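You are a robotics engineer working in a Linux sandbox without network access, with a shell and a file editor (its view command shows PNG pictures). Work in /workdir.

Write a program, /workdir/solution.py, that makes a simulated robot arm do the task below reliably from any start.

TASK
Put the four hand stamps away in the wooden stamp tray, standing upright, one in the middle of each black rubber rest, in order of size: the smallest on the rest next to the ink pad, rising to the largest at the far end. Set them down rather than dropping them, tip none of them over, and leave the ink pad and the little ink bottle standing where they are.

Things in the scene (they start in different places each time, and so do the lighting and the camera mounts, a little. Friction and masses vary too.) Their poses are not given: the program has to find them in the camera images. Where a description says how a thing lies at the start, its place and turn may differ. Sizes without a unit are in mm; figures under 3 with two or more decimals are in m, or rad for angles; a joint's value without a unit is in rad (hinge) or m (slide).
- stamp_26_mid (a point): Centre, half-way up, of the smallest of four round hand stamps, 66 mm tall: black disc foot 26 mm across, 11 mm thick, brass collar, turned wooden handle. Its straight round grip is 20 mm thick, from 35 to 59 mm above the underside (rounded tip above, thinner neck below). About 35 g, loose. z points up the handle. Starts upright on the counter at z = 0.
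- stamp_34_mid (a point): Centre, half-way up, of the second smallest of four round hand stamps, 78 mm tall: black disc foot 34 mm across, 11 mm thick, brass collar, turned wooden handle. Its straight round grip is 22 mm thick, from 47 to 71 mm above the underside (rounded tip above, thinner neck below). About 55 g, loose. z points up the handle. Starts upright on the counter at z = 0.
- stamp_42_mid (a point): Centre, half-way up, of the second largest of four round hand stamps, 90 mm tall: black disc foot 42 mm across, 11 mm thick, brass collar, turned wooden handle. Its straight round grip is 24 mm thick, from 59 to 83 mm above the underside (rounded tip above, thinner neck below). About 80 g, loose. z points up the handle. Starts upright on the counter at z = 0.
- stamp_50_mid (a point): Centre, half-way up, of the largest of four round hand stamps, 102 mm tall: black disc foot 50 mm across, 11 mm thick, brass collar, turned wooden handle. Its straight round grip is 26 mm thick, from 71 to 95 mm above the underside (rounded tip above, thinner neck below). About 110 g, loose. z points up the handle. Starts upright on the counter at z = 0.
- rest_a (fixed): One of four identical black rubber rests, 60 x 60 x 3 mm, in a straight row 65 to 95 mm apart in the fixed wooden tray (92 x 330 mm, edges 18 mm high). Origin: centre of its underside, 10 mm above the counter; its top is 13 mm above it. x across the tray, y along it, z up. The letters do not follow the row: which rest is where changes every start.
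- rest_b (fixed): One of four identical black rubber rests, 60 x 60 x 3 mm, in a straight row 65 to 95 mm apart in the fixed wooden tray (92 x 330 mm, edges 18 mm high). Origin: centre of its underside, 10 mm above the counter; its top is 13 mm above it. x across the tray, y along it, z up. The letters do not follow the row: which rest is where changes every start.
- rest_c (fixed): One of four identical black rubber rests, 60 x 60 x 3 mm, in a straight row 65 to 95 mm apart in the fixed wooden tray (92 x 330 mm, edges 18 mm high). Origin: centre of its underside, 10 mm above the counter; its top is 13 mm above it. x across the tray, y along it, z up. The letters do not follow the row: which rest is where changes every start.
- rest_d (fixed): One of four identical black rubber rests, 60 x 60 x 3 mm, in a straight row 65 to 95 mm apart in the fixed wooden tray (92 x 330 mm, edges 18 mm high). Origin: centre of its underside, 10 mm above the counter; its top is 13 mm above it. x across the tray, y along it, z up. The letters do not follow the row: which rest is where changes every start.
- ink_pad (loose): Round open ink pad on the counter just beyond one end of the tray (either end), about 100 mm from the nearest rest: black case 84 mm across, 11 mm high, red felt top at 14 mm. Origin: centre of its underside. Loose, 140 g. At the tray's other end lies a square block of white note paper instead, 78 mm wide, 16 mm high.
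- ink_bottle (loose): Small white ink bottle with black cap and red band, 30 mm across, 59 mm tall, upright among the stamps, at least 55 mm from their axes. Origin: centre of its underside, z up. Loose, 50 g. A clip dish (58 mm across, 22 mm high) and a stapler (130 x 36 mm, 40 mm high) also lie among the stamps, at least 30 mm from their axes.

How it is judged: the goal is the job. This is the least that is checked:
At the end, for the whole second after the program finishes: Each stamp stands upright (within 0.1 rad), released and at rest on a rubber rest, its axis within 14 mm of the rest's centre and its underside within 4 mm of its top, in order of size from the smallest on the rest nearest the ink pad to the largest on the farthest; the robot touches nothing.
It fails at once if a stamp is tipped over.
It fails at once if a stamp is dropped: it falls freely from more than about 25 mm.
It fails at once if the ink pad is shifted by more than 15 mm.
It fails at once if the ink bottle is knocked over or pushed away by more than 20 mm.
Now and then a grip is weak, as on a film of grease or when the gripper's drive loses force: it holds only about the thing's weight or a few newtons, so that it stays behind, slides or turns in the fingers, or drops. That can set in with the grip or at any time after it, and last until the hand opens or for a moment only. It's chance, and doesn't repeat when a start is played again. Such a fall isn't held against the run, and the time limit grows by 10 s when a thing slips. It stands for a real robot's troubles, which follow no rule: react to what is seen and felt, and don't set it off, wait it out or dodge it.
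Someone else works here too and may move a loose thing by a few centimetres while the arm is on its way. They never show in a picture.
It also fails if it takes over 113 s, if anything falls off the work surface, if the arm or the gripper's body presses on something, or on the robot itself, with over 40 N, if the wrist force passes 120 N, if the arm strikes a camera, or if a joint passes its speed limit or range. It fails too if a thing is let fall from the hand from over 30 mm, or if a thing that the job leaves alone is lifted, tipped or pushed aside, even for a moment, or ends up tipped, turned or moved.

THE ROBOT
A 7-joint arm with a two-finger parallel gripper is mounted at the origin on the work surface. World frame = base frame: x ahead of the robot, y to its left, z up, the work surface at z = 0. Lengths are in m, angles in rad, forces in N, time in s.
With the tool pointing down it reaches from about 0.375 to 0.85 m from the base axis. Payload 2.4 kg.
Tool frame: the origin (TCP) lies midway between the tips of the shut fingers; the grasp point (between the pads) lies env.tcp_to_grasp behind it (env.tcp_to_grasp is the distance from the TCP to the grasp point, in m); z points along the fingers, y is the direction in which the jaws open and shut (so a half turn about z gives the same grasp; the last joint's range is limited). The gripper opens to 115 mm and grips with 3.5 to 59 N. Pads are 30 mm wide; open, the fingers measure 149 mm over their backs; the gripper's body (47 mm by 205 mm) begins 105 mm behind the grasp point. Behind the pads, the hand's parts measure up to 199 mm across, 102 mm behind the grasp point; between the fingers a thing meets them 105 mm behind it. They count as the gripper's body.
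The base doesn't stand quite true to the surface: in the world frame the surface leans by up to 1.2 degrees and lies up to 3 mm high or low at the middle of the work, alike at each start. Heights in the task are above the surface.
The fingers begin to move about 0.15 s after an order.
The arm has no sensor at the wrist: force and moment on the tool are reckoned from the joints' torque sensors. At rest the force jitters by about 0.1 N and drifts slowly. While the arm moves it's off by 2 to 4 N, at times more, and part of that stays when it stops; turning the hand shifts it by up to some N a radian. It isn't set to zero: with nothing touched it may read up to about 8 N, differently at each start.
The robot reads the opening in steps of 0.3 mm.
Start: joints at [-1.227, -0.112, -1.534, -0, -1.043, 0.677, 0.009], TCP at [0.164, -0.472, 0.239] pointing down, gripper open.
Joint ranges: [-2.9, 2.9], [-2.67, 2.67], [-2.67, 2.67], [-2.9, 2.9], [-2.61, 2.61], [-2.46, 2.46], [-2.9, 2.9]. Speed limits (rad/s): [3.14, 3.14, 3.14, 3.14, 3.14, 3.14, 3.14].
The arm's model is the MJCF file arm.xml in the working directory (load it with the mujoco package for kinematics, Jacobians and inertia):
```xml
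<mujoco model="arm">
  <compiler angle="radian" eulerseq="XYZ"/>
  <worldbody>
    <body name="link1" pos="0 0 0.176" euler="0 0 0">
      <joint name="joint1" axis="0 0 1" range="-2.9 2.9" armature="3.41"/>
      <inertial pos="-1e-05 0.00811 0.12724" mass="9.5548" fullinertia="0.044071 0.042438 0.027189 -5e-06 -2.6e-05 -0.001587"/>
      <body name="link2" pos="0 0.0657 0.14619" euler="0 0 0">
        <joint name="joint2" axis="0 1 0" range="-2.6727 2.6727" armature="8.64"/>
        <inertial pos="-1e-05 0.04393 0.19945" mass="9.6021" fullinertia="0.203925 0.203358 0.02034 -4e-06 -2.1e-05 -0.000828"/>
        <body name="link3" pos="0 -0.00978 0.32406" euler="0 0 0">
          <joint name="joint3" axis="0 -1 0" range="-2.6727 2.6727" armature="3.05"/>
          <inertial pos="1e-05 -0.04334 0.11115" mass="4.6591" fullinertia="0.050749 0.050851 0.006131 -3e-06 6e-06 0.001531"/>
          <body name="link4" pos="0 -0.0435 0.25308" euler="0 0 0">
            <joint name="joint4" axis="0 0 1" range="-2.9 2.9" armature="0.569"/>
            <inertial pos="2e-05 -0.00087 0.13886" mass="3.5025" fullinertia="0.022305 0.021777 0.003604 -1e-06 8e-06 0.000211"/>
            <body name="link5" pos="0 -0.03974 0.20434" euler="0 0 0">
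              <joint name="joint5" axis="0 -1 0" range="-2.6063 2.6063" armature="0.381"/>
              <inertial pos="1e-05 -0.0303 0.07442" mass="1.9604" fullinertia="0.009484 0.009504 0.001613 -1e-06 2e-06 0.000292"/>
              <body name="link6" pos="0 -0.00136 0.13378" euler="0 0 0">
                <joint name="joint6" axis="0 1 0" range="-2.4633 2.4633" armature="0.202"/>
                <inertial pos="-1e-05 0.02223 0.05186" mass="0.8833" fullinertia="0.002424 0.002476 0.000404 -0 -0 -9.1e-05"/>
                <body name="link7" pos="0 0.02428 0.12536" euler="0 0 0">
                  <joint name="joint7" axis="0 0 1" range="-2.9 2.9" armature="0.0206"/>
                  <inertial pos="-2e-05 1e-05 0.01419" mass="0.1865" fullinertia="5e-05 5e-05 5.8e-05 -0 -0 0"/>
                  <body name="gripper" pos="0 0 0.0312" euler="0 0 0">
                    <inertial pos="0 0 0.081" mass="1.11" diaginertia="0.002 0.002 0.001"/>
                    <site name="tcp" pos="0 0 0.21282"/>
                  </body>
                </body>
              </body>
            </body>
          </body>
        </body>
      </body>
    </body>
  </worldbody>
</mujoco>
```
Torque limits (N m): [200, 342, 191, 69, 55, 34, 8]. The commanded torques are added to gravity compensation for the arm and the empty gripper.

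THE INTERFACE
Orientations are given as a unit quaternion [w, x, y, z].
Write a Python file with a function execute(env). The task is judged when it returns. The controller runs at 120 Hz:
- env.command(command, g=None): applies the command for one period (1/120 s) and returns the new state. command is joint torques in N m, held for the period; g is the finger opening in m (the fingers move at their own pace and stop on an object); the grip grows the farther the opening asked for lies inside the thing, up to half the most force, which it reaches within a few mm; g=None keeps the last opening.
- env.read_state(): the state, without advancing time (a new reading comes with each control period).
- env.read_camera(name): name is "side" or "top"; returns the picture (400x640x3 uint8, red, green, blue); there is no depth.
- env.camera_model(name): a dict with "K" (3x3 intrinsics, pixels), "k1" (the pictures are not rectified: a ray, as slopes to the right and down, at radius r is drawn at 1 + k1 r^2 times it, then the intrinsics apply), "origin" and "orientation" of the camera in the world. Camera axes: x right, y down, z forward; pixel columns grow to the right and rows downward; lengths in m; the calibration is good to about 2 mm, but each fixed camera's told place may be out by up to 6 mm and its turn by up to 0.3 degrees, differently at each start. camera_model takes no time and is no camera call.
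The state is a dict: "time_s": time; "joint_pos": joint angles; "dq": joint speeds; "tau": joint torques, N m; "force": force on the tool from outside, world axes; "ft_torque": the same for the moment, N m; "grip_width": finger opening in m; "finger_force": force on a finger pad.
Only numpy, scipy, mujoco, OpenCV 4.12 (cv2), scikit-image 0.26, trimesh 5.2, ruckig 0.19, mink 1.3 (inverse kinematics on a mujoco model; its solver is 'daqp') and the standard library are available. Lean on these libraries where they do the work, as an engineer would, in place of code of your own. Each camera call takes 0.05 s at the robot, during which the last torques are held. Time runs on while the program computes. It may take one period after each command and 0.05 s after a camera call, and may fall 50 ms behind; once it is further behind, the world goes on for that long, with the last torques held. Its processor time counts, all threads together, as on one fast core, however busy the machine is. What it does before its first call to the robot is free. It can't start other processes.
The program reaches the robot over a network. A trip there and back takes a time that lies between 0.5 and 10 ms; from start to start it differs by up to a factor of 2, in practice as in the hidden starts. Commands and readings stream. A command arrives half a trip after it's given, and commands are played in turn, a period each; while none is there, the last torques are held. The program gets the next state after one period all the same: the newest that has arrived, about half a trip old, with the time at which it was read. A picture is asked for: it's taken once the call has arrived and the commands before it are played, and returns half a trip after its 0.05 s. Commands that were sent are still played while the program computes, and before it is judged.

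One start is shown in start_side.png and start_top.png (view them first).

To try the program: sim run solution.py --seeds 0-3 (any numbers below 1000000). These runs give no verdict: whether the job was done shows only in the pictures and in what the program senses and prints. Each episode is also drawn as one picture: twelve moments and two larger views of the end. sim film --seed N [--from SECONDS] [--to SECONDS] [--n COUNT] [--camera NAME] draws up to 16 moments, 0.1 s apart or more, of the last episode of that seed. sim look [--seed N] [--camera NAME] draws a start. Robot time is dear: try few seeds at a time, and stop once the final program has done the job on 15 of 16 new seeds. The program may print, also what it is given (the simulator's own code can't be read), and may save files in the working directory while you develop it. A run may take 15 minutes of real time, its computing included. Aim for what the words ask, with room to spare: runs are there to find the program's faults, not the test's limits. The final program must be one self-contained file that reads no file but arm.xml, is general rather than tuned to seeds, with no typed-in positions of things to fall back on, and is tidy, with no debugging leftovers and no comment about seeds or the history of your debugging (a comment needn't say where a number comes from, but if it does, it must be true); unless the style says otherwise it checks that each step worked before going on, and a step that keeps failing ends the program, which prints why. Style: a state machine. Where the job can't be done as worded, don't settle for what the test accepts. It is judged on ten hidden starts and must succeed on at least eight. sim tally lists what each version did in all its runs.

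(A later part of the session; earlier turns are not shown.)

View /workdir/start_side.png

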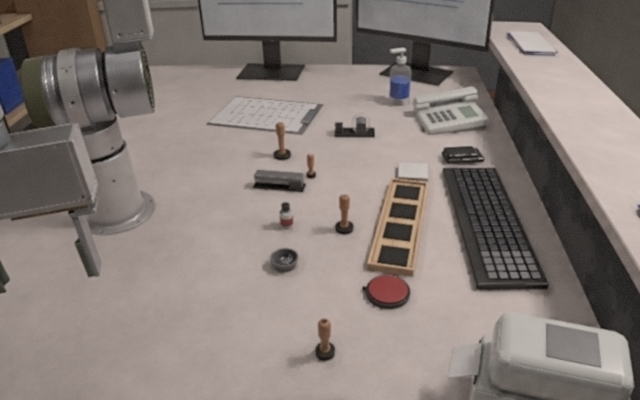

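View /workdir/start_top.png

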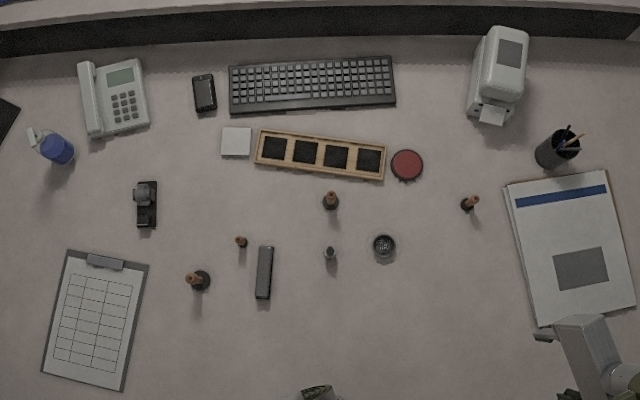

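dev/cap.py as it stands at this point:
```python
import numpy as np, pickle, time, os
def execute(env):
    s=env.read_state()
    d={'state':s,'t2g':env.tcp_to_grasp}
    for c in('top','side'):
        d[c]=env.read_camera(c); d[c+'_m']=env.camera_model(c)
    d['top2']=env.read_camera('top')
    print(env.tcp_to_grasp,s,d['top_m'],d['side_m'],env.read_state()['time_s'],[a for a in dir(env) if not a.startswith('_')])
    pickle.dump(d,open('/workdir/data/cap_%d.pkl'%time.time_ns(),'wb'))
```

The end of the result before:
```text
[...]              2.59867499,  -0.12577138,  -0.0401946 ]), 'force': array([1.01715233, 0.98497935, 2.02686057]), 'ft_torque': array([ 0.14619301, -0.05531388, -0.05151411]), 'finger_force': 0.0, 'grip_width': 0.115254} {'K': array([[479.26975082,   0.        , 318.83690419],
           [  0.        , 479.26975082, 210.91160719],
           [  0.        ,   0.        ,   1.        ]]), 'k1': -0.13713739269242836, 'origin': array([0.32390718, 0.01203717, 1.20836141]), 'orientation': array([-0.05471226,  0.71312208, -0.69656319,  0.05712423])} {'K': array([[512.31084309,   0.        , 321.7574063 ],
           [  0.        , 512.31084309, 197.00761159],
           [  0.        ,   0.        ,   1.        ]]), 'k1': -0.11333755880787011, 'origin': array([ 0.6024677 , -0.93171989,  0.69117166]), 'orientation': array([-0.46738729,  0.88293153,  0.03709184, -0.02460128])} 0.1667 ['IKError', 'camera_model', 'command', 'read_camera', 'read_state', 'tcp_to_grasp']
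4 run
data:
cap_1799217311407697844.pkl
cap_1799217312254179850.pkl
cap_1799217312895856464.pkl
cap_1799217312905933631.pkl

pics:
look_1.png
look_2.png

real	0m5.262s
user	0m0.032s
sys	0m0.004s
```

```bash
cd /workdir; sed -i '/print(/d' dev/cap.py; sim run dev/cap.py --seeds 4-15 | tail -2; cat > dev/mont.py <<'E'
import pickle,glob,cv2,numpy as np
D=[pickle.load(open(f,'rb')) for f in sorted(glob.glob('data/cap_*'))]
for c,sl in(('top',np.s_[90:340,110:530]),('side',np.s_[100:400,170:500])):
    t=[cv2.putText(d[c][sl].copy(),str(i),(5,15),0,.5,(255,255,0)) for i,d in enumerate(D)]
    cv2.imwrite(f'pics/m_{c}.png',np.vstack([np.hstack(t[i:i+4]) for i in range(0,16,4)])[...,::-1])
d=D[1]
cv2.imwrite('pics/z.png',np.vstack([cv2.resize(d['top'][120:300,170:490],None,fx=4,fy=4,interpolation=cv2.INTER_CUBIC),cv2.resize(d['side'][130:330,170:490],None,fx=4,fy=4,interpolation=cv2.INTER_CUBIC)])[...,::-1])
print((d['top'].astype(float)-d['top2']).std())
E
python dev/mont.py
```

View /workdir/pics/m_top.png

View /workdir/pics/m_side.png

View /workdir/pics/z.png

```text
  peaks (forces smoothed over 0.04 s; joint_speed as a share of its limit): {'wrist_N': 1.75, 'joint_speed': 0.02}
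12 run
2.4714469031105537
```

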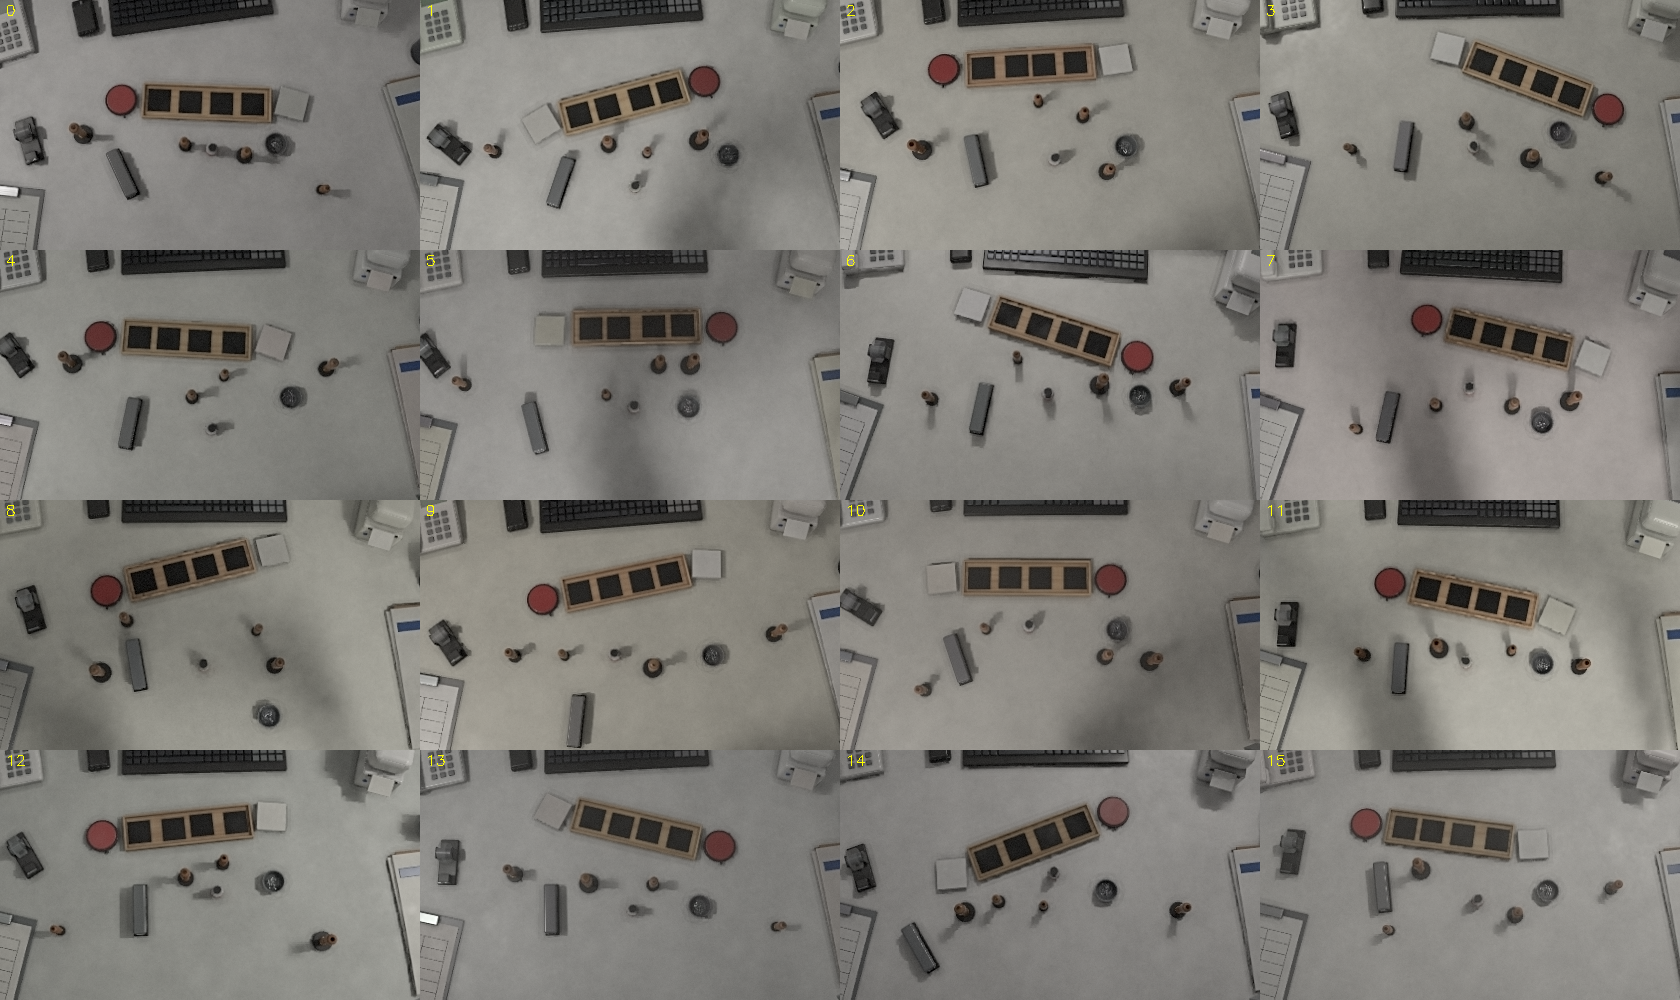

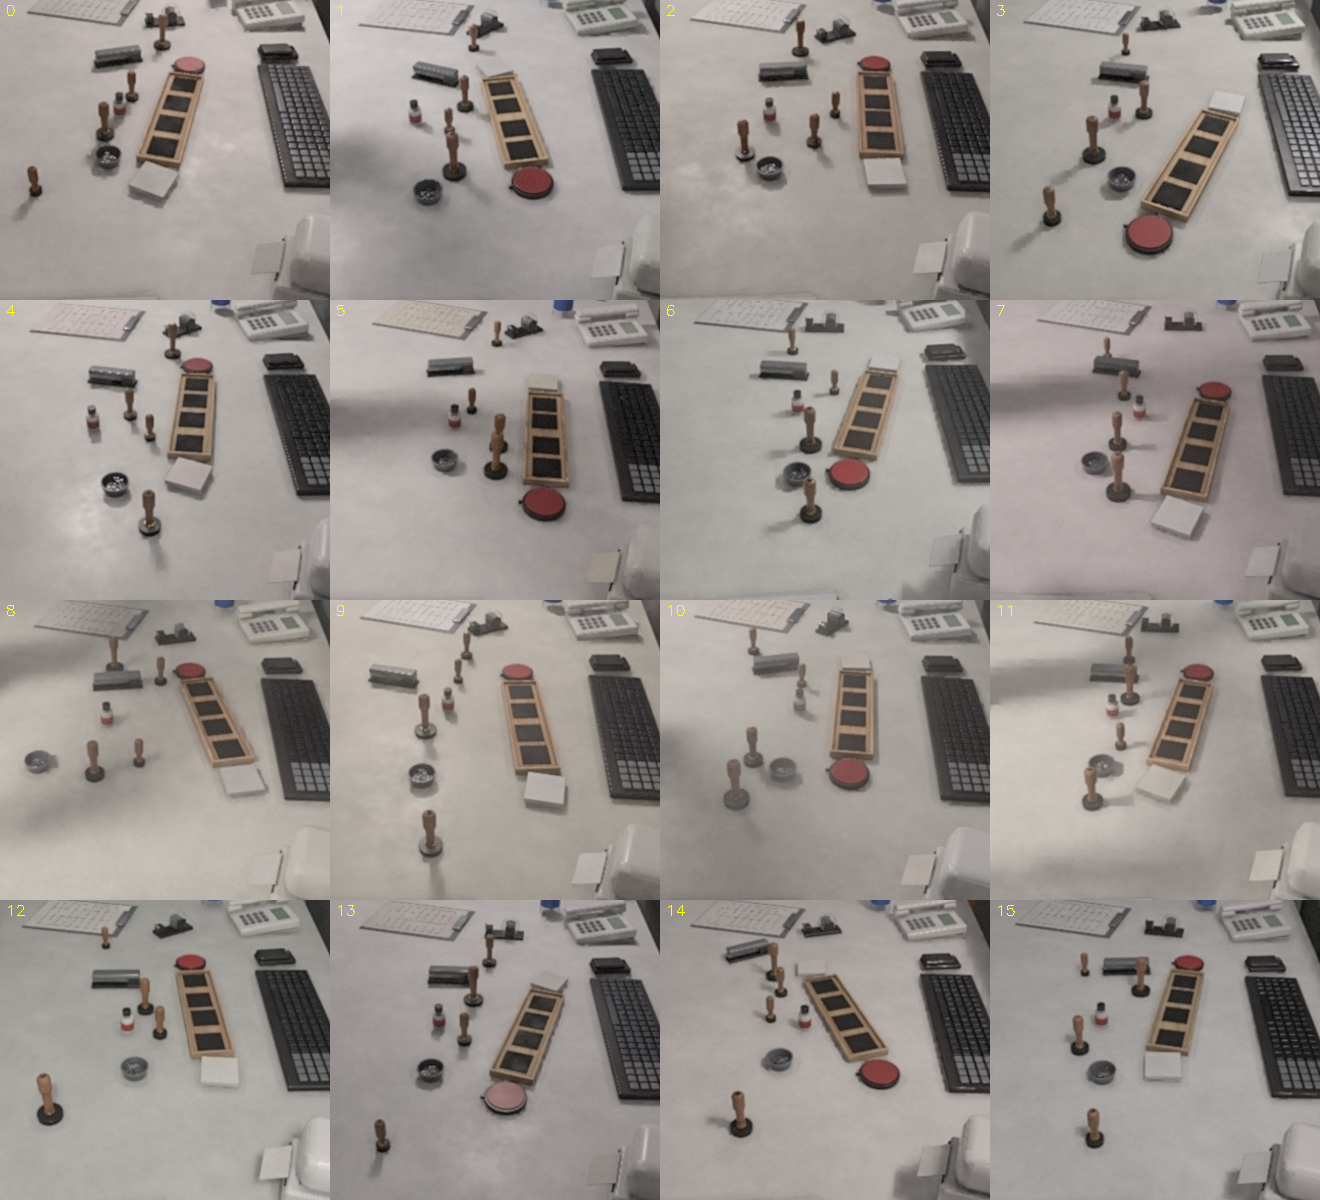

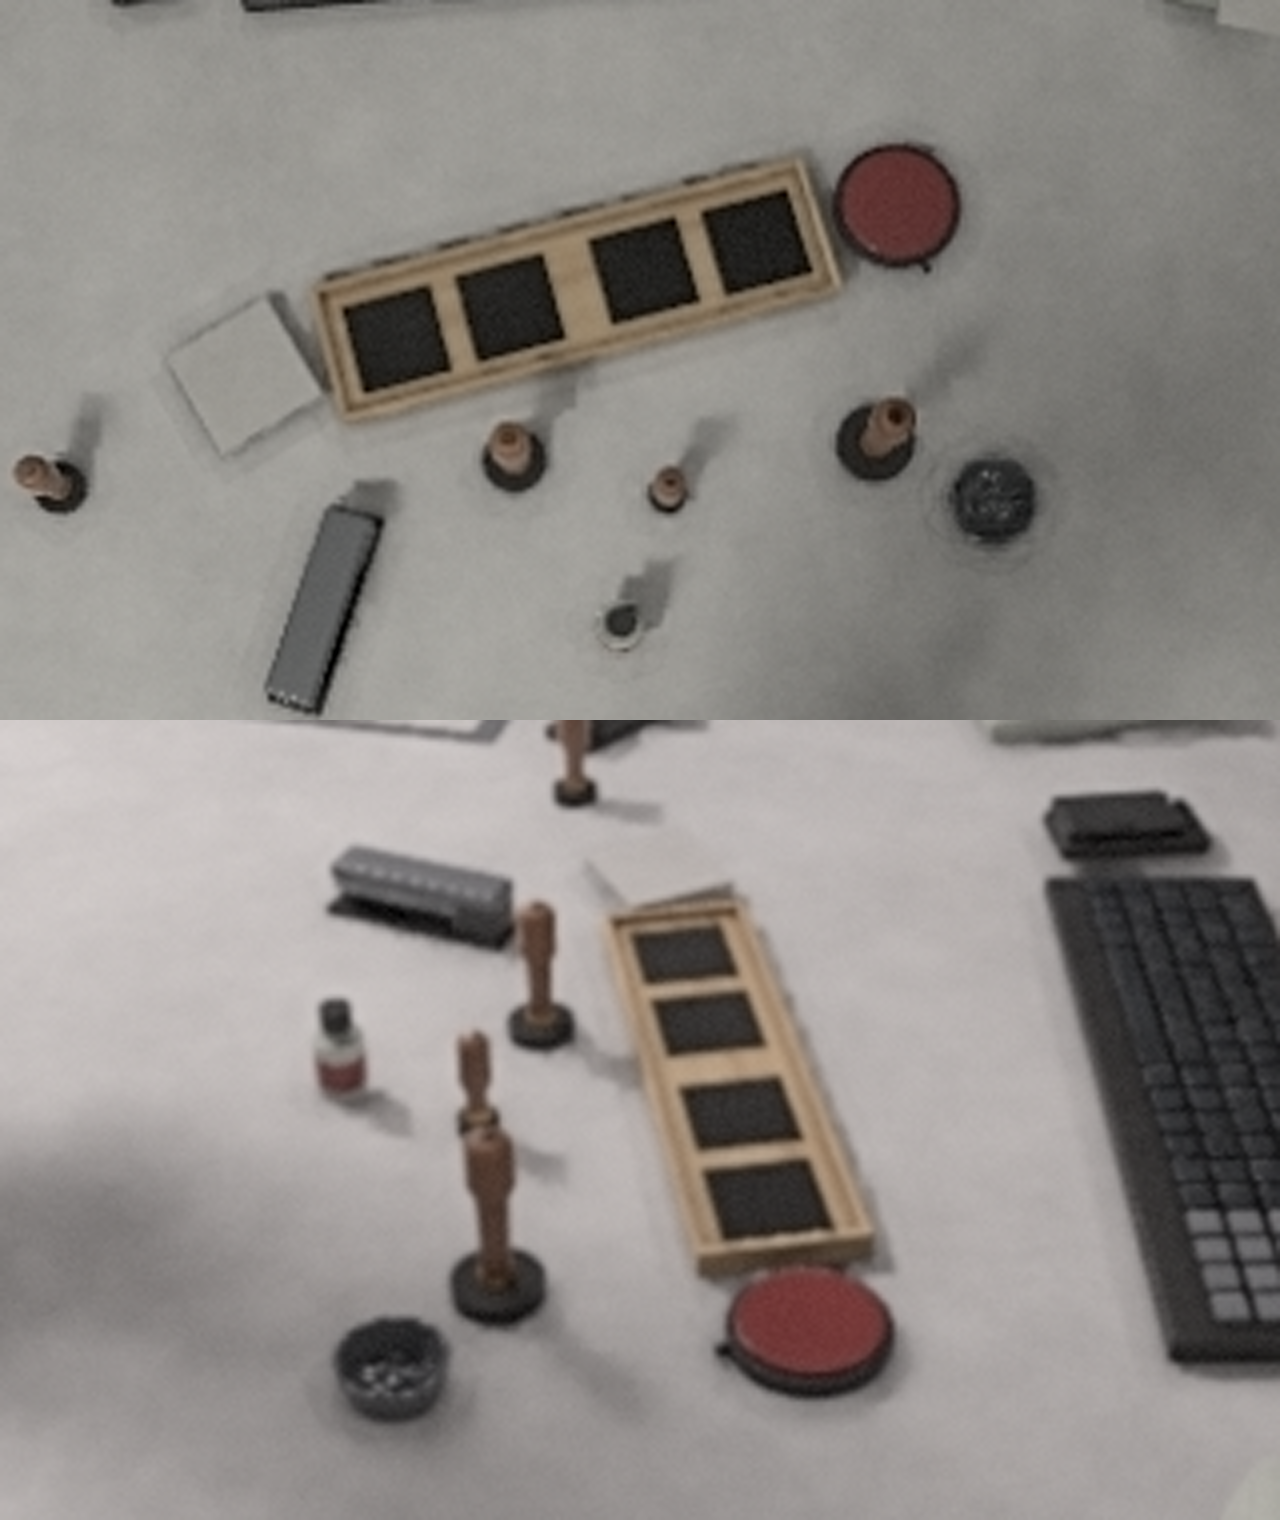

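```bash
cd /workdir; cat > dev/ident.py <<'E'
import numpy as np, pickle, mujoco
m=mujoco.MjModel.from_xml_path('arm.xml'); d=mujoco.MjData(m)
def execute(env):
    s=env.read_state(); q0=s['joint_pos'].copy()
    for q in (q0,[-1.227, -0.112, -1.534, -0, -1.043, 0.677, 0.009]):
        d.qpos[:]=q; mujoco.mj_forward(m,d); print(d.site_xpos[0],d.site_xmat[0].round(3))
    M=np.zeros((7,7)); L=[]
    amp=np.array([.5,-.15,.2,.3,.3,.3,.8])
    for i in range(120*7):
        t=i/120; u=np.clip((t-.3)/1.5,0,1); T=1.5
        p=10*u**3-15*u**4+6*u**5; v=(30*u**2-60*u**3+30*u**4)/T; a=(60*u-180*u**2+120*u**3)/T**2
        qd=q0+amp*p
        d.qpos[:]=qd; mujoco.mj_forward(m,d); mujoco.mj_fullM(m,d,M) if False else None
        M=np.array([ (lambda r:(mujoco.mj_mulM(m,d,r,e),r)[1])(np.zeros(7)) for e in np.eye(7)])
        w=10
        tau=M@(amp*a+w*w*(qd-s['joint_pos'])+1.6*w*(amp*v-s['dq']))
        for j,tt in ((0,3),(1,4),(2,5)):
            if tt<t<tt+.05: tau[j]+=[25,40,25][j]
        if 6<t<6.05: tau[3:]+=[5,4,2.5,.5]
        s=env.command(tau,0.05 if t>3 else None); L.append(dict(s,qd=qd,vd=amp*v,cmd=tau,t=t,g=d.qfrc_bias.copy()))
    print(np.diag(M))
    pickle.dump(L,open('data/ident.pkl','wb'))
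E
sim run dev/ident.py --seeds 0; python -c "import matplotlib; print(matplotlib.__version__)"; python -c "import mujoco;print(mujoco.__version__)"
```

```text
seed 0: ran (8.31 s)
  peaks (forces smoothed over 0.04 s; joint_speed as a share of its limit): {'wrist_N': 3.46, 'joint_speed': 0.27}
  printed:
    [ 0.1626067 -0.4658128  0.2290588] [-0.328  0.944 -0.005  0.944  0.329  0.019  0.02   0.001 -1.   ]
    [ 0.16430885 -0.47199924  0.23834149] [-0.329  0.944 -0.     0.944  0.329  0.     0.    -0.    -1.   ]
    [ 4.80958999 12.65264595  5.01138074  0.74276266  0.56378609  0.27517612
      0.021658  ]
seed 0 drawn, picture: /workdir/pics/film_17_0.png
1 run
3.10.0
Traceback (most recent call last):
  File "<string>", line 1, in <module>
    import matplotlib; print(matplotlib.__version__)
    ^^^^^^^^^^^^^^^^^
ModuleNotFoundError: No module named 'matplotlib'
```

```bash
cd /workdir; cat > dev/plot.py <<'E'
import cv2,numpy as np
def plot(rows,t,fn,W=1500,H=150):
    out=[]
    for name,ys in rows:
        im=np.full((H,W,3),255,np.uint8); ys=np.atleast_2d(np.array(ys,float))
        lo,hi=ys.min(),ys.max()+1e-9
        X=(t-t[0])/(t[-1]-t[0])*(W-1)
        for s in range(int(np.ceil(t[0])),int(t[-1])+1):
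            x=int((s-t[0])/(t[-1]-t[0])*(W-1)); cv2.line(im,(x,0),(x,H),(225,225,225)); cv2.putText(im,str(s),(x,H-3),0,.3,(0,0,0))
        y0=int(H-5-(0-lo)/(hi-lo)*(H-10)); cv2.line(im,(0,y0),(W,y0),(200,200,200))
        for y,c in zip(ys,[(255,0,0),(0,160,0),(0,0,255),(0,150,150),(150,0,150),(150,150,0),(0,0,0)]):
            cv2.polylines(im,[np.c_[X,H-5-(y-lo)/(hi-lo)*(H-10)].astype(np.int32)],False,c)
        cv2.putText(im,f'{name} [{lo:.4g},{hi:.4g}]',(5,14),0,.5,(0,0,0)); im[-1]=0; out.append(im)
    cv2.imwrite(fn,np.vstack(out))
E
cat > dev/p1.py <<'E'
import pickle,numpy as np
from plot import plot
L=pickle.load(open('data/ident.pkl','rb')); g=lambda k:np.array([l[k] for l in L])
t=g('t'); e=g('qd')-g('joint_pos'); dq=g('dq'); nq=np.gradient(g('joint_pos'),t,axis=0)
rows=[('e123',e[:,:3].T),('e4567',e[:,3:].T)]+[(f'dq{j+1}-vd',[dq[:,j]-g('vd')[:,j],nq[:,j]-g('vd')[:,j]]) for j in (0,1,2,3,6)]+[('cmd123',g('cmd')[:,:3].T),('cmd4567',g('cmd')[:,3:].T),('F',g('force').T),('w',g('grip_width'))]
plot(rows,t,'pics/p.png',H=130); print(g('time_s')[:5]-t[:5],np.unique(np.diff(g('time_s')).round(4)),g('joint_pos')[330:355].std(0))
E
python dev/p1.py
```

View /workdir/pics/p.png

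View /workdir/pics/film_17_0.png

```text
[0.0083     0.00836667 0.00833333 0.0083     0.00836667] [0.0083 0.0084] [5.21040497e-06 6.24233182e-06 4.35056784e-06 4.59590340e-06
 5.23187886e-06 5.99717397e-06 6.05766400e-05]
```

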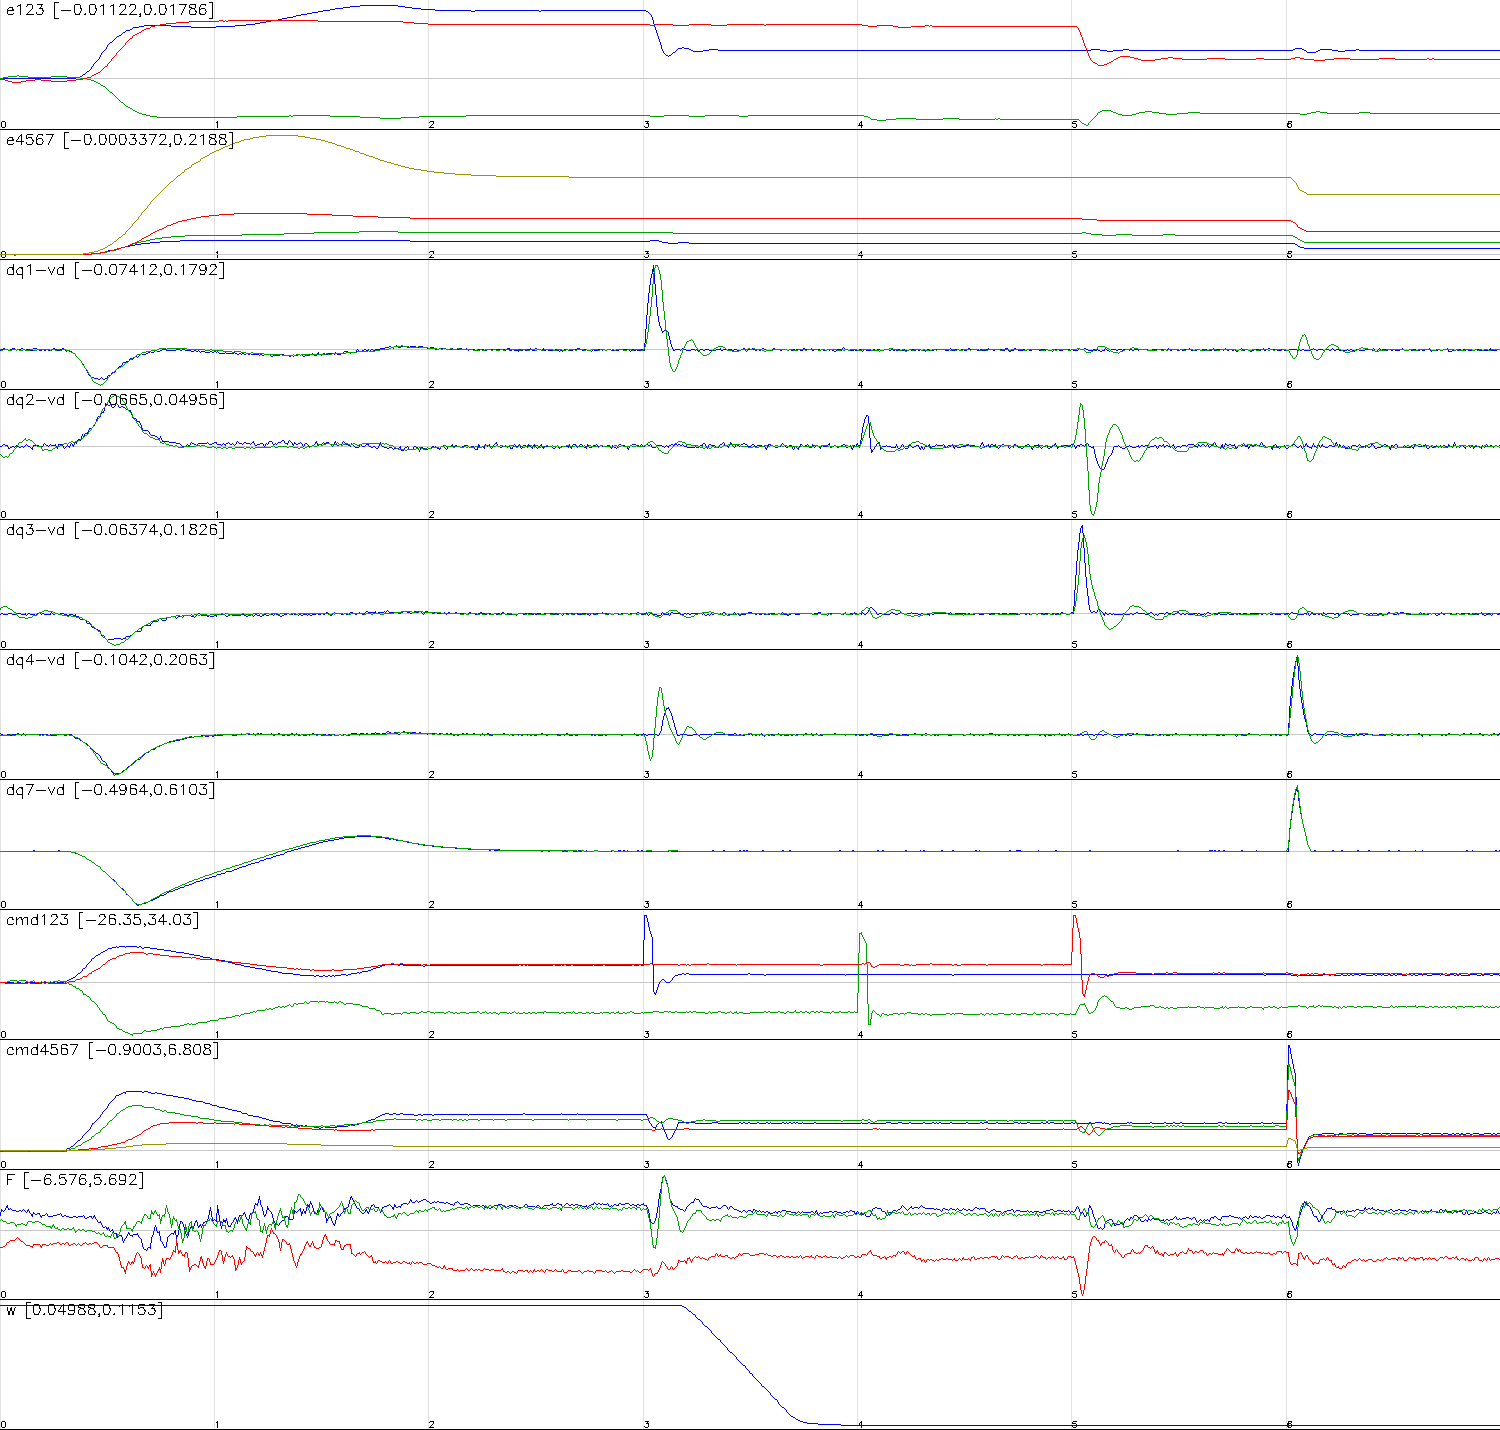

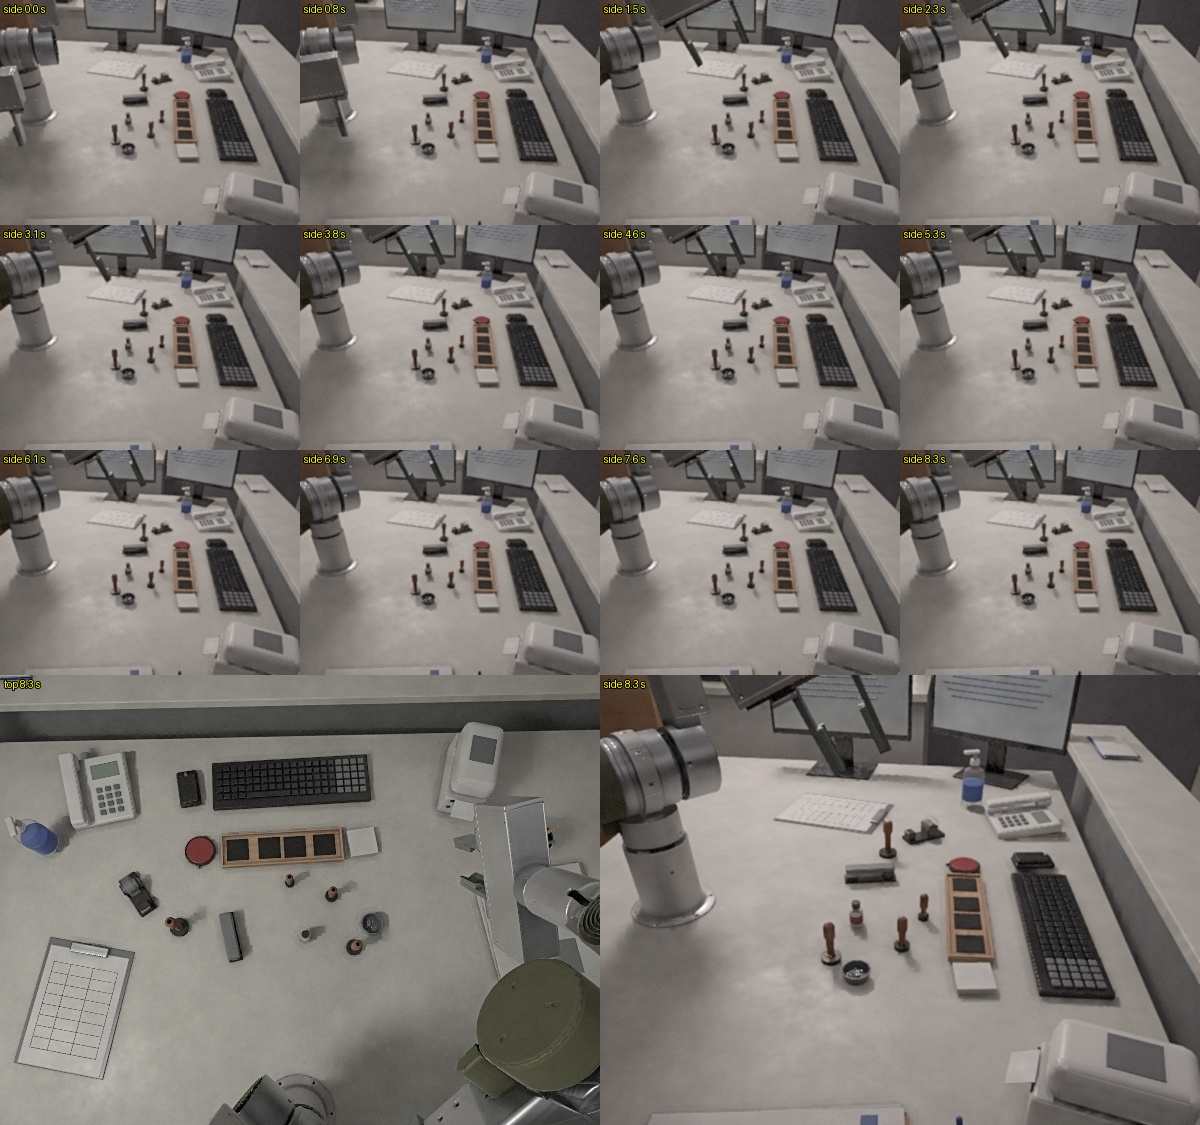

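```bash
cd /workdir; cat > dev/p2.py <<'E'
import pickle,numpy as np
from scipy.ndimage import gaussian_filter1d as G
L=pickle.load(open('data/ident.pkl','rb')); g=lambda k:np.array([l[k] for l in L])
t=g('t'); dq=g('dq'); q=g('joint_pos'); tau=g('tau'); B=np.array([3.41,8.64,3.05,.569,.381,.202,.0206])
acc=np.gradient(G(dq,2,axis=0),t,axis=0)
tl=G(tau-g('g'),2,axis=0); tl-=tl[280:350].mean(0)
f=G(g('cmd'),2,axis=0)-B*acc-tl
for j in range(7):
    m=(abs(dq[:,j])>.02)&(t<2.5)
    A=np.c_[np.sign(dq[m,j]),dq[m,j]]; c=np.linalg.lstsq(A,f[m,j],rcond=None)[0]
    print(j+1,c.round(2),(A@c-f[m,j]).std().round(2),[ (round(dq[i,j],2),round(f[i,j],2)) for i in range(60,220,25)])
E
python dev/p2.py | sed 's/np.float64//g'
cat > dev/feat.py <<'E'
import pickle,glob,cv2,numpy as np
D=[pickle.load(open(f,'rb')) for f in sorted(glob.glob('data/cap_*'))]
def feat(im):
    s=cv2.resize(im,None,fx=.25,fy=.25,interpolation=cv2.INTER_AREA)
    s=cv2.medianBlur(cv2.morphologyEx(s,cv2.MORPH_CLOSE,np.ones((7,7),np.uint8)),25)
    r=im/cv2.resize(cv2.blur(s.astype(np.float32),(5,5)),(640,400))
    return r
rows=[]
for i in (0,4,7,10,13,15):
    row=[]
    for c,sl in(('top',np.s_[120:320,130:480]),('side',np.s_[100:300,200:450])):
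        r=feat(D[i][c])[sl]; L=r.mean(2); C=r[...,0]-r[...,2]
        row+=[cv2.applyColorMap((np.clip(L/1.2,0,1)*255).astype(np.uint8),cv2.COLORMAP_TURBO),cv2.applyColorMap((np.clip(C/.5,0,1)*255).astype(np.uint8),cv2.COLORMAP_TURBO)]
    rows.append(np.hstack(row))
bar=cv2.applyColorMap(np.tile(np.linspace(0,255,1200).astype(np.uint8),(15,1)),cv2.COLORMAP_TURBO); bar[:,::100]=0
cv2.imwrite('pics/z.png',cv2.resize(np.vstack(rows+[bar]),None,fx=1.4,fy=1.4))
cv2.imwrite('pics/z2.png',np.hstack([cv2.resize(D[i]['side'][y:y+70,x:x+40],None,fx=10,fy=10,interpolation=cv2.INTER_CUBIC) for i,x,y in((12,200,265),(14,230,280),(4,300,280),(15,244,290))])[...,::-1])
E
python dev/feat.py
```

View /workdir/pics/z.png

View /workdir/pics/z2.png

```text
1 [ 8.01 -0.86] 3.08 [((0.08), (3.95)), ((0.39), (3.81)), ((0.58), (5.89)), ((0.6), (8.61)), ((0.45), (10.55)), ((0.2), (10.94)), ((0.01), (9.61))]
2 [16.47 -3.96] 2.63 [((0.0), (-16.2)), ((-0.11), (-11.83)), ((-0.17), (-14.45)), ((-0.18), (-16.2)), ((-0.14), (-18.6)), ((-0.06), (-19.13)), ((-0.0), (-16.75))]
3 [10.5  -1.96] 1.14 [((-0.0), (11.19)), ((0.14), (7.73)), ((0.23), (9.19)), ((0.24), (9.95)), ((0.18), (11.35)), ((0.08), (11.63)), ((0.01), (10.18))]
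4 [ 1.95 -0.35] 0.36 [((-0.0), (1.9)), ((0.2), (1.51)), ((0.35), (1.66)), ((0.37), (1.89)), ((0.28), (1.78)), ((0.12), (1.9)), ((0.01), (2.31))]
5 [ 2.34 -0.26] 0.32 [((0.0), (3.05)), ((0.15), (1.63)), ((0.34), (2.28)), ((0.36), (2.18)), ((0.26), (2.5)), ((0.11), (2.45)), ((0.0), (2.25))]
6 [1.51 0.03] 0.16 [((-0.0), (1.0)), ((0.01), (1.56)), ((0.28), (1.27)), ((0.35), (1.61)), ((0.28), (1.61)), ((0.14), (1.63)), ((0.02), (1.39))]
7 [0.29 0.1 ] 0.02 [((0.0), (0.19)), ((0.18), (0.28)), ((0.65), (0.32)), ((0.83), (0.39)), ((0.72), (0.35)), ((0.43), (0.32)), ((0.15), (0.31))]
```

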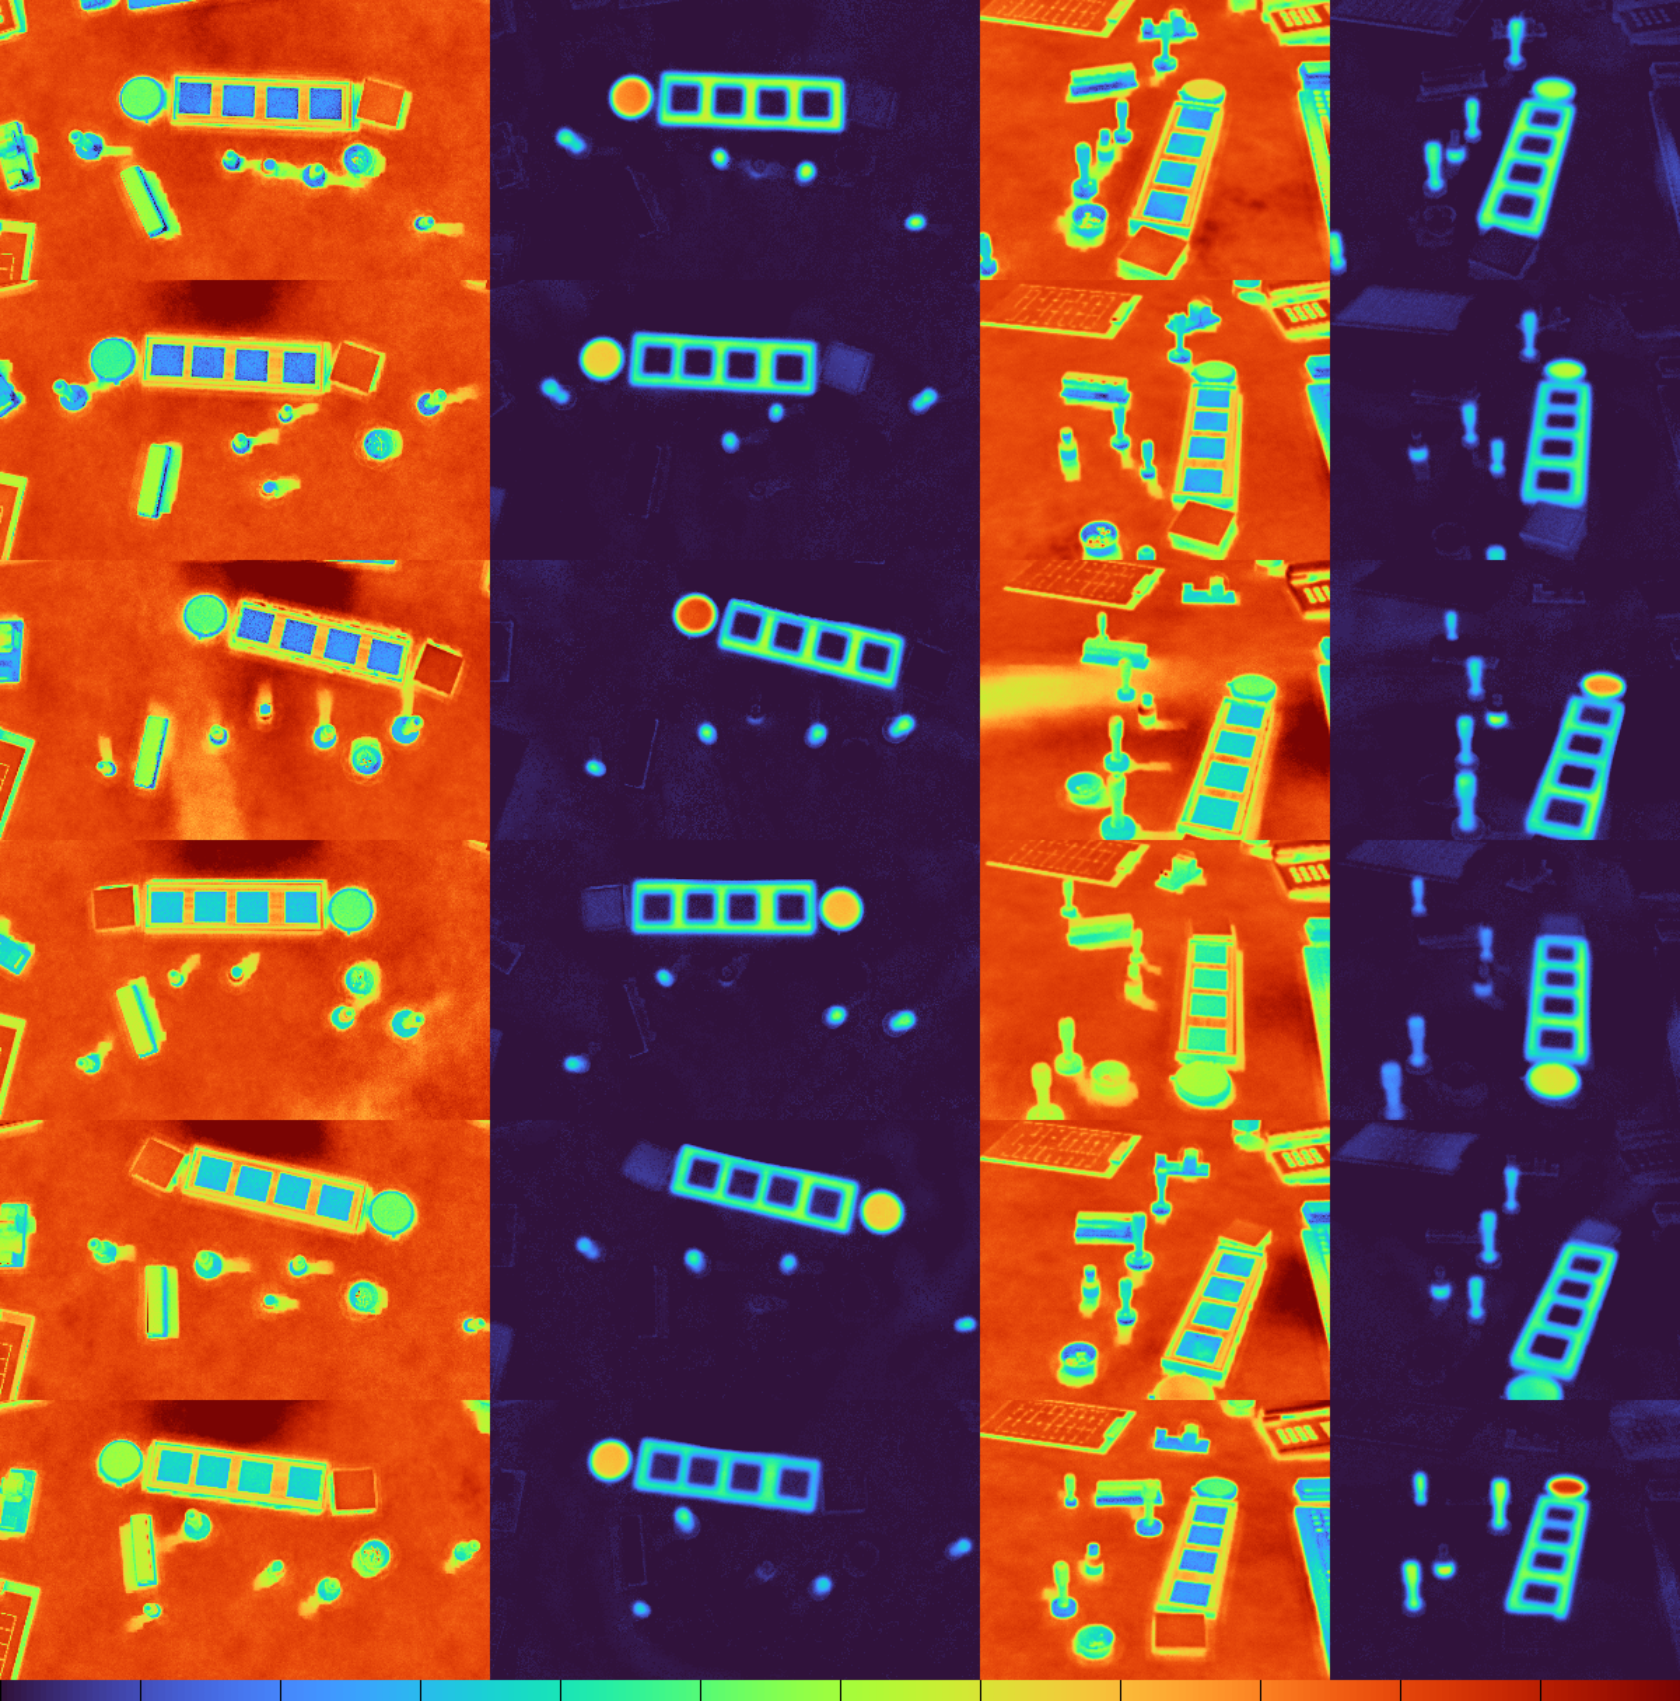

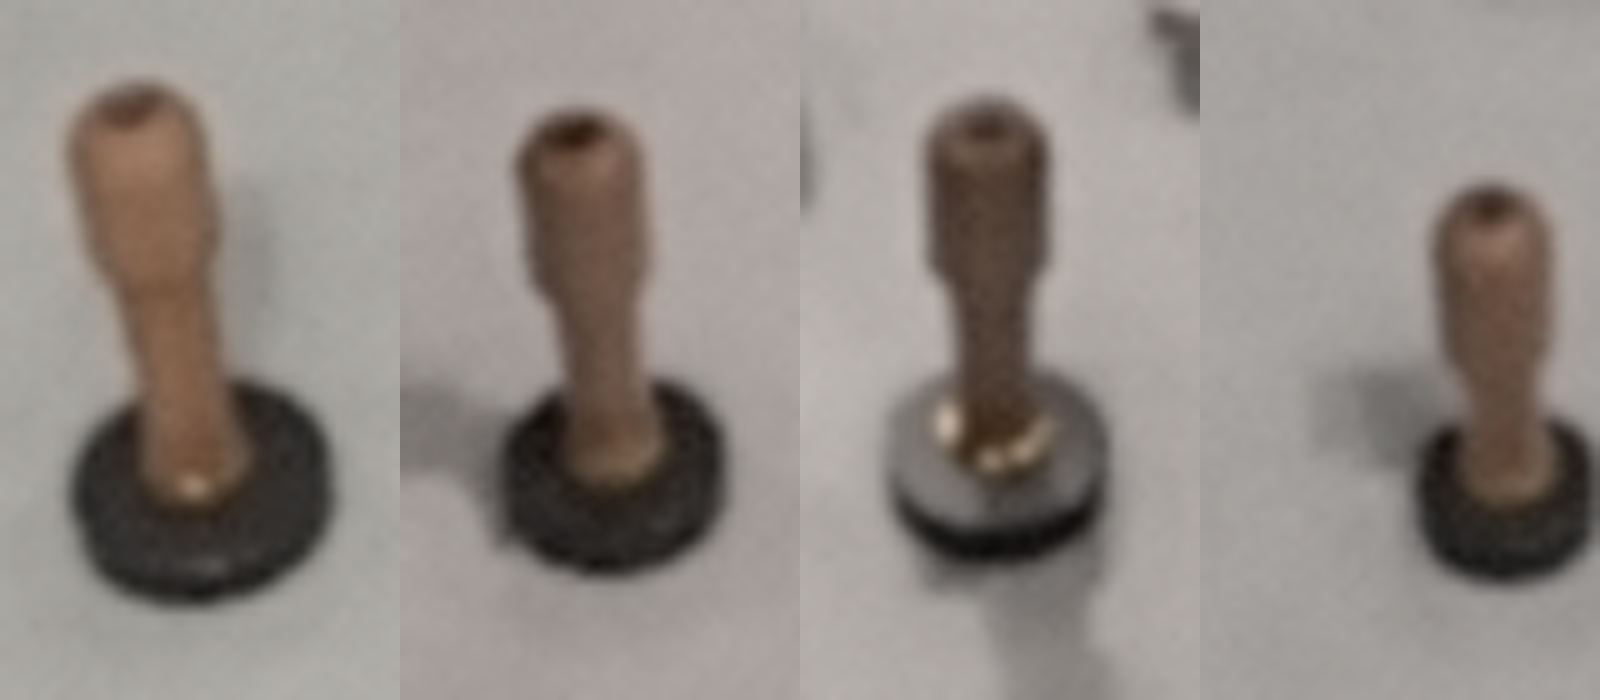

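```bash
cd /workdir; cat > dev/stab.py <<'E'
import numpy as np,mujoco
from scipy.linalg import expm
m=mujoco.MjModel.from_xml_path('arm.xml'); d=mujoco.MjData(m)
B=m.dof_armature.copy(); K=np.array([5800,5800,3500,1400,1100,700,300.])
def link(q):
    d.qpos[:]=q; mujoco.mj_forward(m,d)
    return np.array([ (lambda r:(mujoco.mj_mulM(m,d,r,e),r)[1])(np.zeros(7)) for e in np.eye(7)])-np.diag(B)
def worst(Kp,Kd,Ki,nd):
    out=[]
    for q in([0,-.11,-1.53,0,-1.04,.68,0],[0,.5,-1.2,0,-.8,.6,1.5],[0,.2,-1.6,0,-.8,.6,1.5]):
        Mi=np.linalg.inv(link(q)); Z=np.zeros((7,7)); I=np.eye(7); k=np.diag(K); D=k*.006; Bi=np.diag(1/B)
        A=np.block([[Z,Z,I,Z,Z],[Z,Z,Z,I,Z],[-Mi@k,Mi@k,-Mi@D,Mi@D,Z],[Bi@k,-Bi@k,Bi@D,-Bi@D,Bi],[Z]*5]); E=expm(A/120)
        n=28+7+7*nd; F=np.zeros((n,n)); F[:28,:28]=E[:28,:28]; F[:28,-7:]=E[:28,28:]
        F[28:35,28:35]=I; F[28:35,:7]=-np.diag(Ki)/120
        F[35:42,:7]=-np.diag(Kp); F[35:42,21:28]=-np.diag(Kd); F[35:42,28:35]=I
        for i in range(1,nd): F[35+7*i:42+7*i,28+7*i:35+7*i]=I
        z=np.linalg.eigvals(F); s=np.log(z[abs(z)>.5].astype(complex))*120; zt=-s.real/abs(s); i=zt.argmin(); out.append((round(float(zt[i]),2),int(abs(s[i]))))
    return out
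for Kp,Kd in(([1800,3000,1500,300,220,110,12],[170,330,140,24,16,8,.8]),([1400,2400,1200,250,180,90,9],[150,300,130,22,15,7,.7]),([1400,2400,1400,300,220,110,12],[200,380,170,28,19,9,.8]),([1000,2000,1000,250,180,90,9],[150,300,130,22,15,7,.7])):
    Kp=np.array(Kp,float)
    for nd in(1,2,3): print(nd,worst(Kp,np.array(Kd,float),Kp*3,nd))
    print()
E
python dev/stab.py; python - <<'E'
import mink,inspect,ruckig
print(inspect.signature(mink.solve_ik),inspect.signature(mink.FrameTask.__init__),inspect.signature(mink.PostureTask.__init__),inspect.signature(mink.ConfigurationLimit.__init__))
E
```

```text
1 [(0.34, 119), (0.35, 129), (0.34, 122)]
2 [(0.11, 87), (0.08, 82), (0.1, 85)]
3 [(0.03, 42), (-0.01, 71), (0.02, 74)]

1 [(0.34, 117), (0.36, 126), (0.34, 119)]
2 [(0.13, 85), (0.11, 80), (0.12, 83)]
3 [(0.05, 60), (0.01, 70), (0.04, 73)]

1 [(0.3, 110), (0.3, 108), (0.3, 109)]
2 [(0.07, 88), (0.04, 85), (0.05, 87)]
3 [(-0.02, 46), (-0.05, 72), (-0.02, 46)]

1 [(0.34, 116), (0.35, 126), (0.34, 119)]
2 [(0.13, 85), (0.11, 80), (0.12, 82)]
3 [(0.05, 60), (0.01, 70), (0.03, 73)]

(configuration: mink.configuration.Configuration, tasks: Sequence[mink.tasks.task.BaseTask], dt: float, solver: str, damping: float = 1e-12, safety_break: bool = False, limits: Optional[Sequence[mink.limits.limit.Limit]] = None, constraints: Optional[Sequence[mink.tasks.task.Task]] = None, **kwargs) -> numpy.ndarray (self, frame_name: 'str | int', frame_type: 'str', position_cost: 'npt.ArrayLike', orientation_cost: 'npt.ArrayLike', gain: 'float' = 1.0, lm_damping: 'float' = 0.0) (self, model: 'mujoco.MjModel', cost: 'npt.ArrayLike', gain: 'float' = 1.0, lm_damping: 'float' = 0.0) (self, model: mujoco._structs.MjModel, gain: float = 0.95, min_distance_from_limits: float = 0.0)
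```

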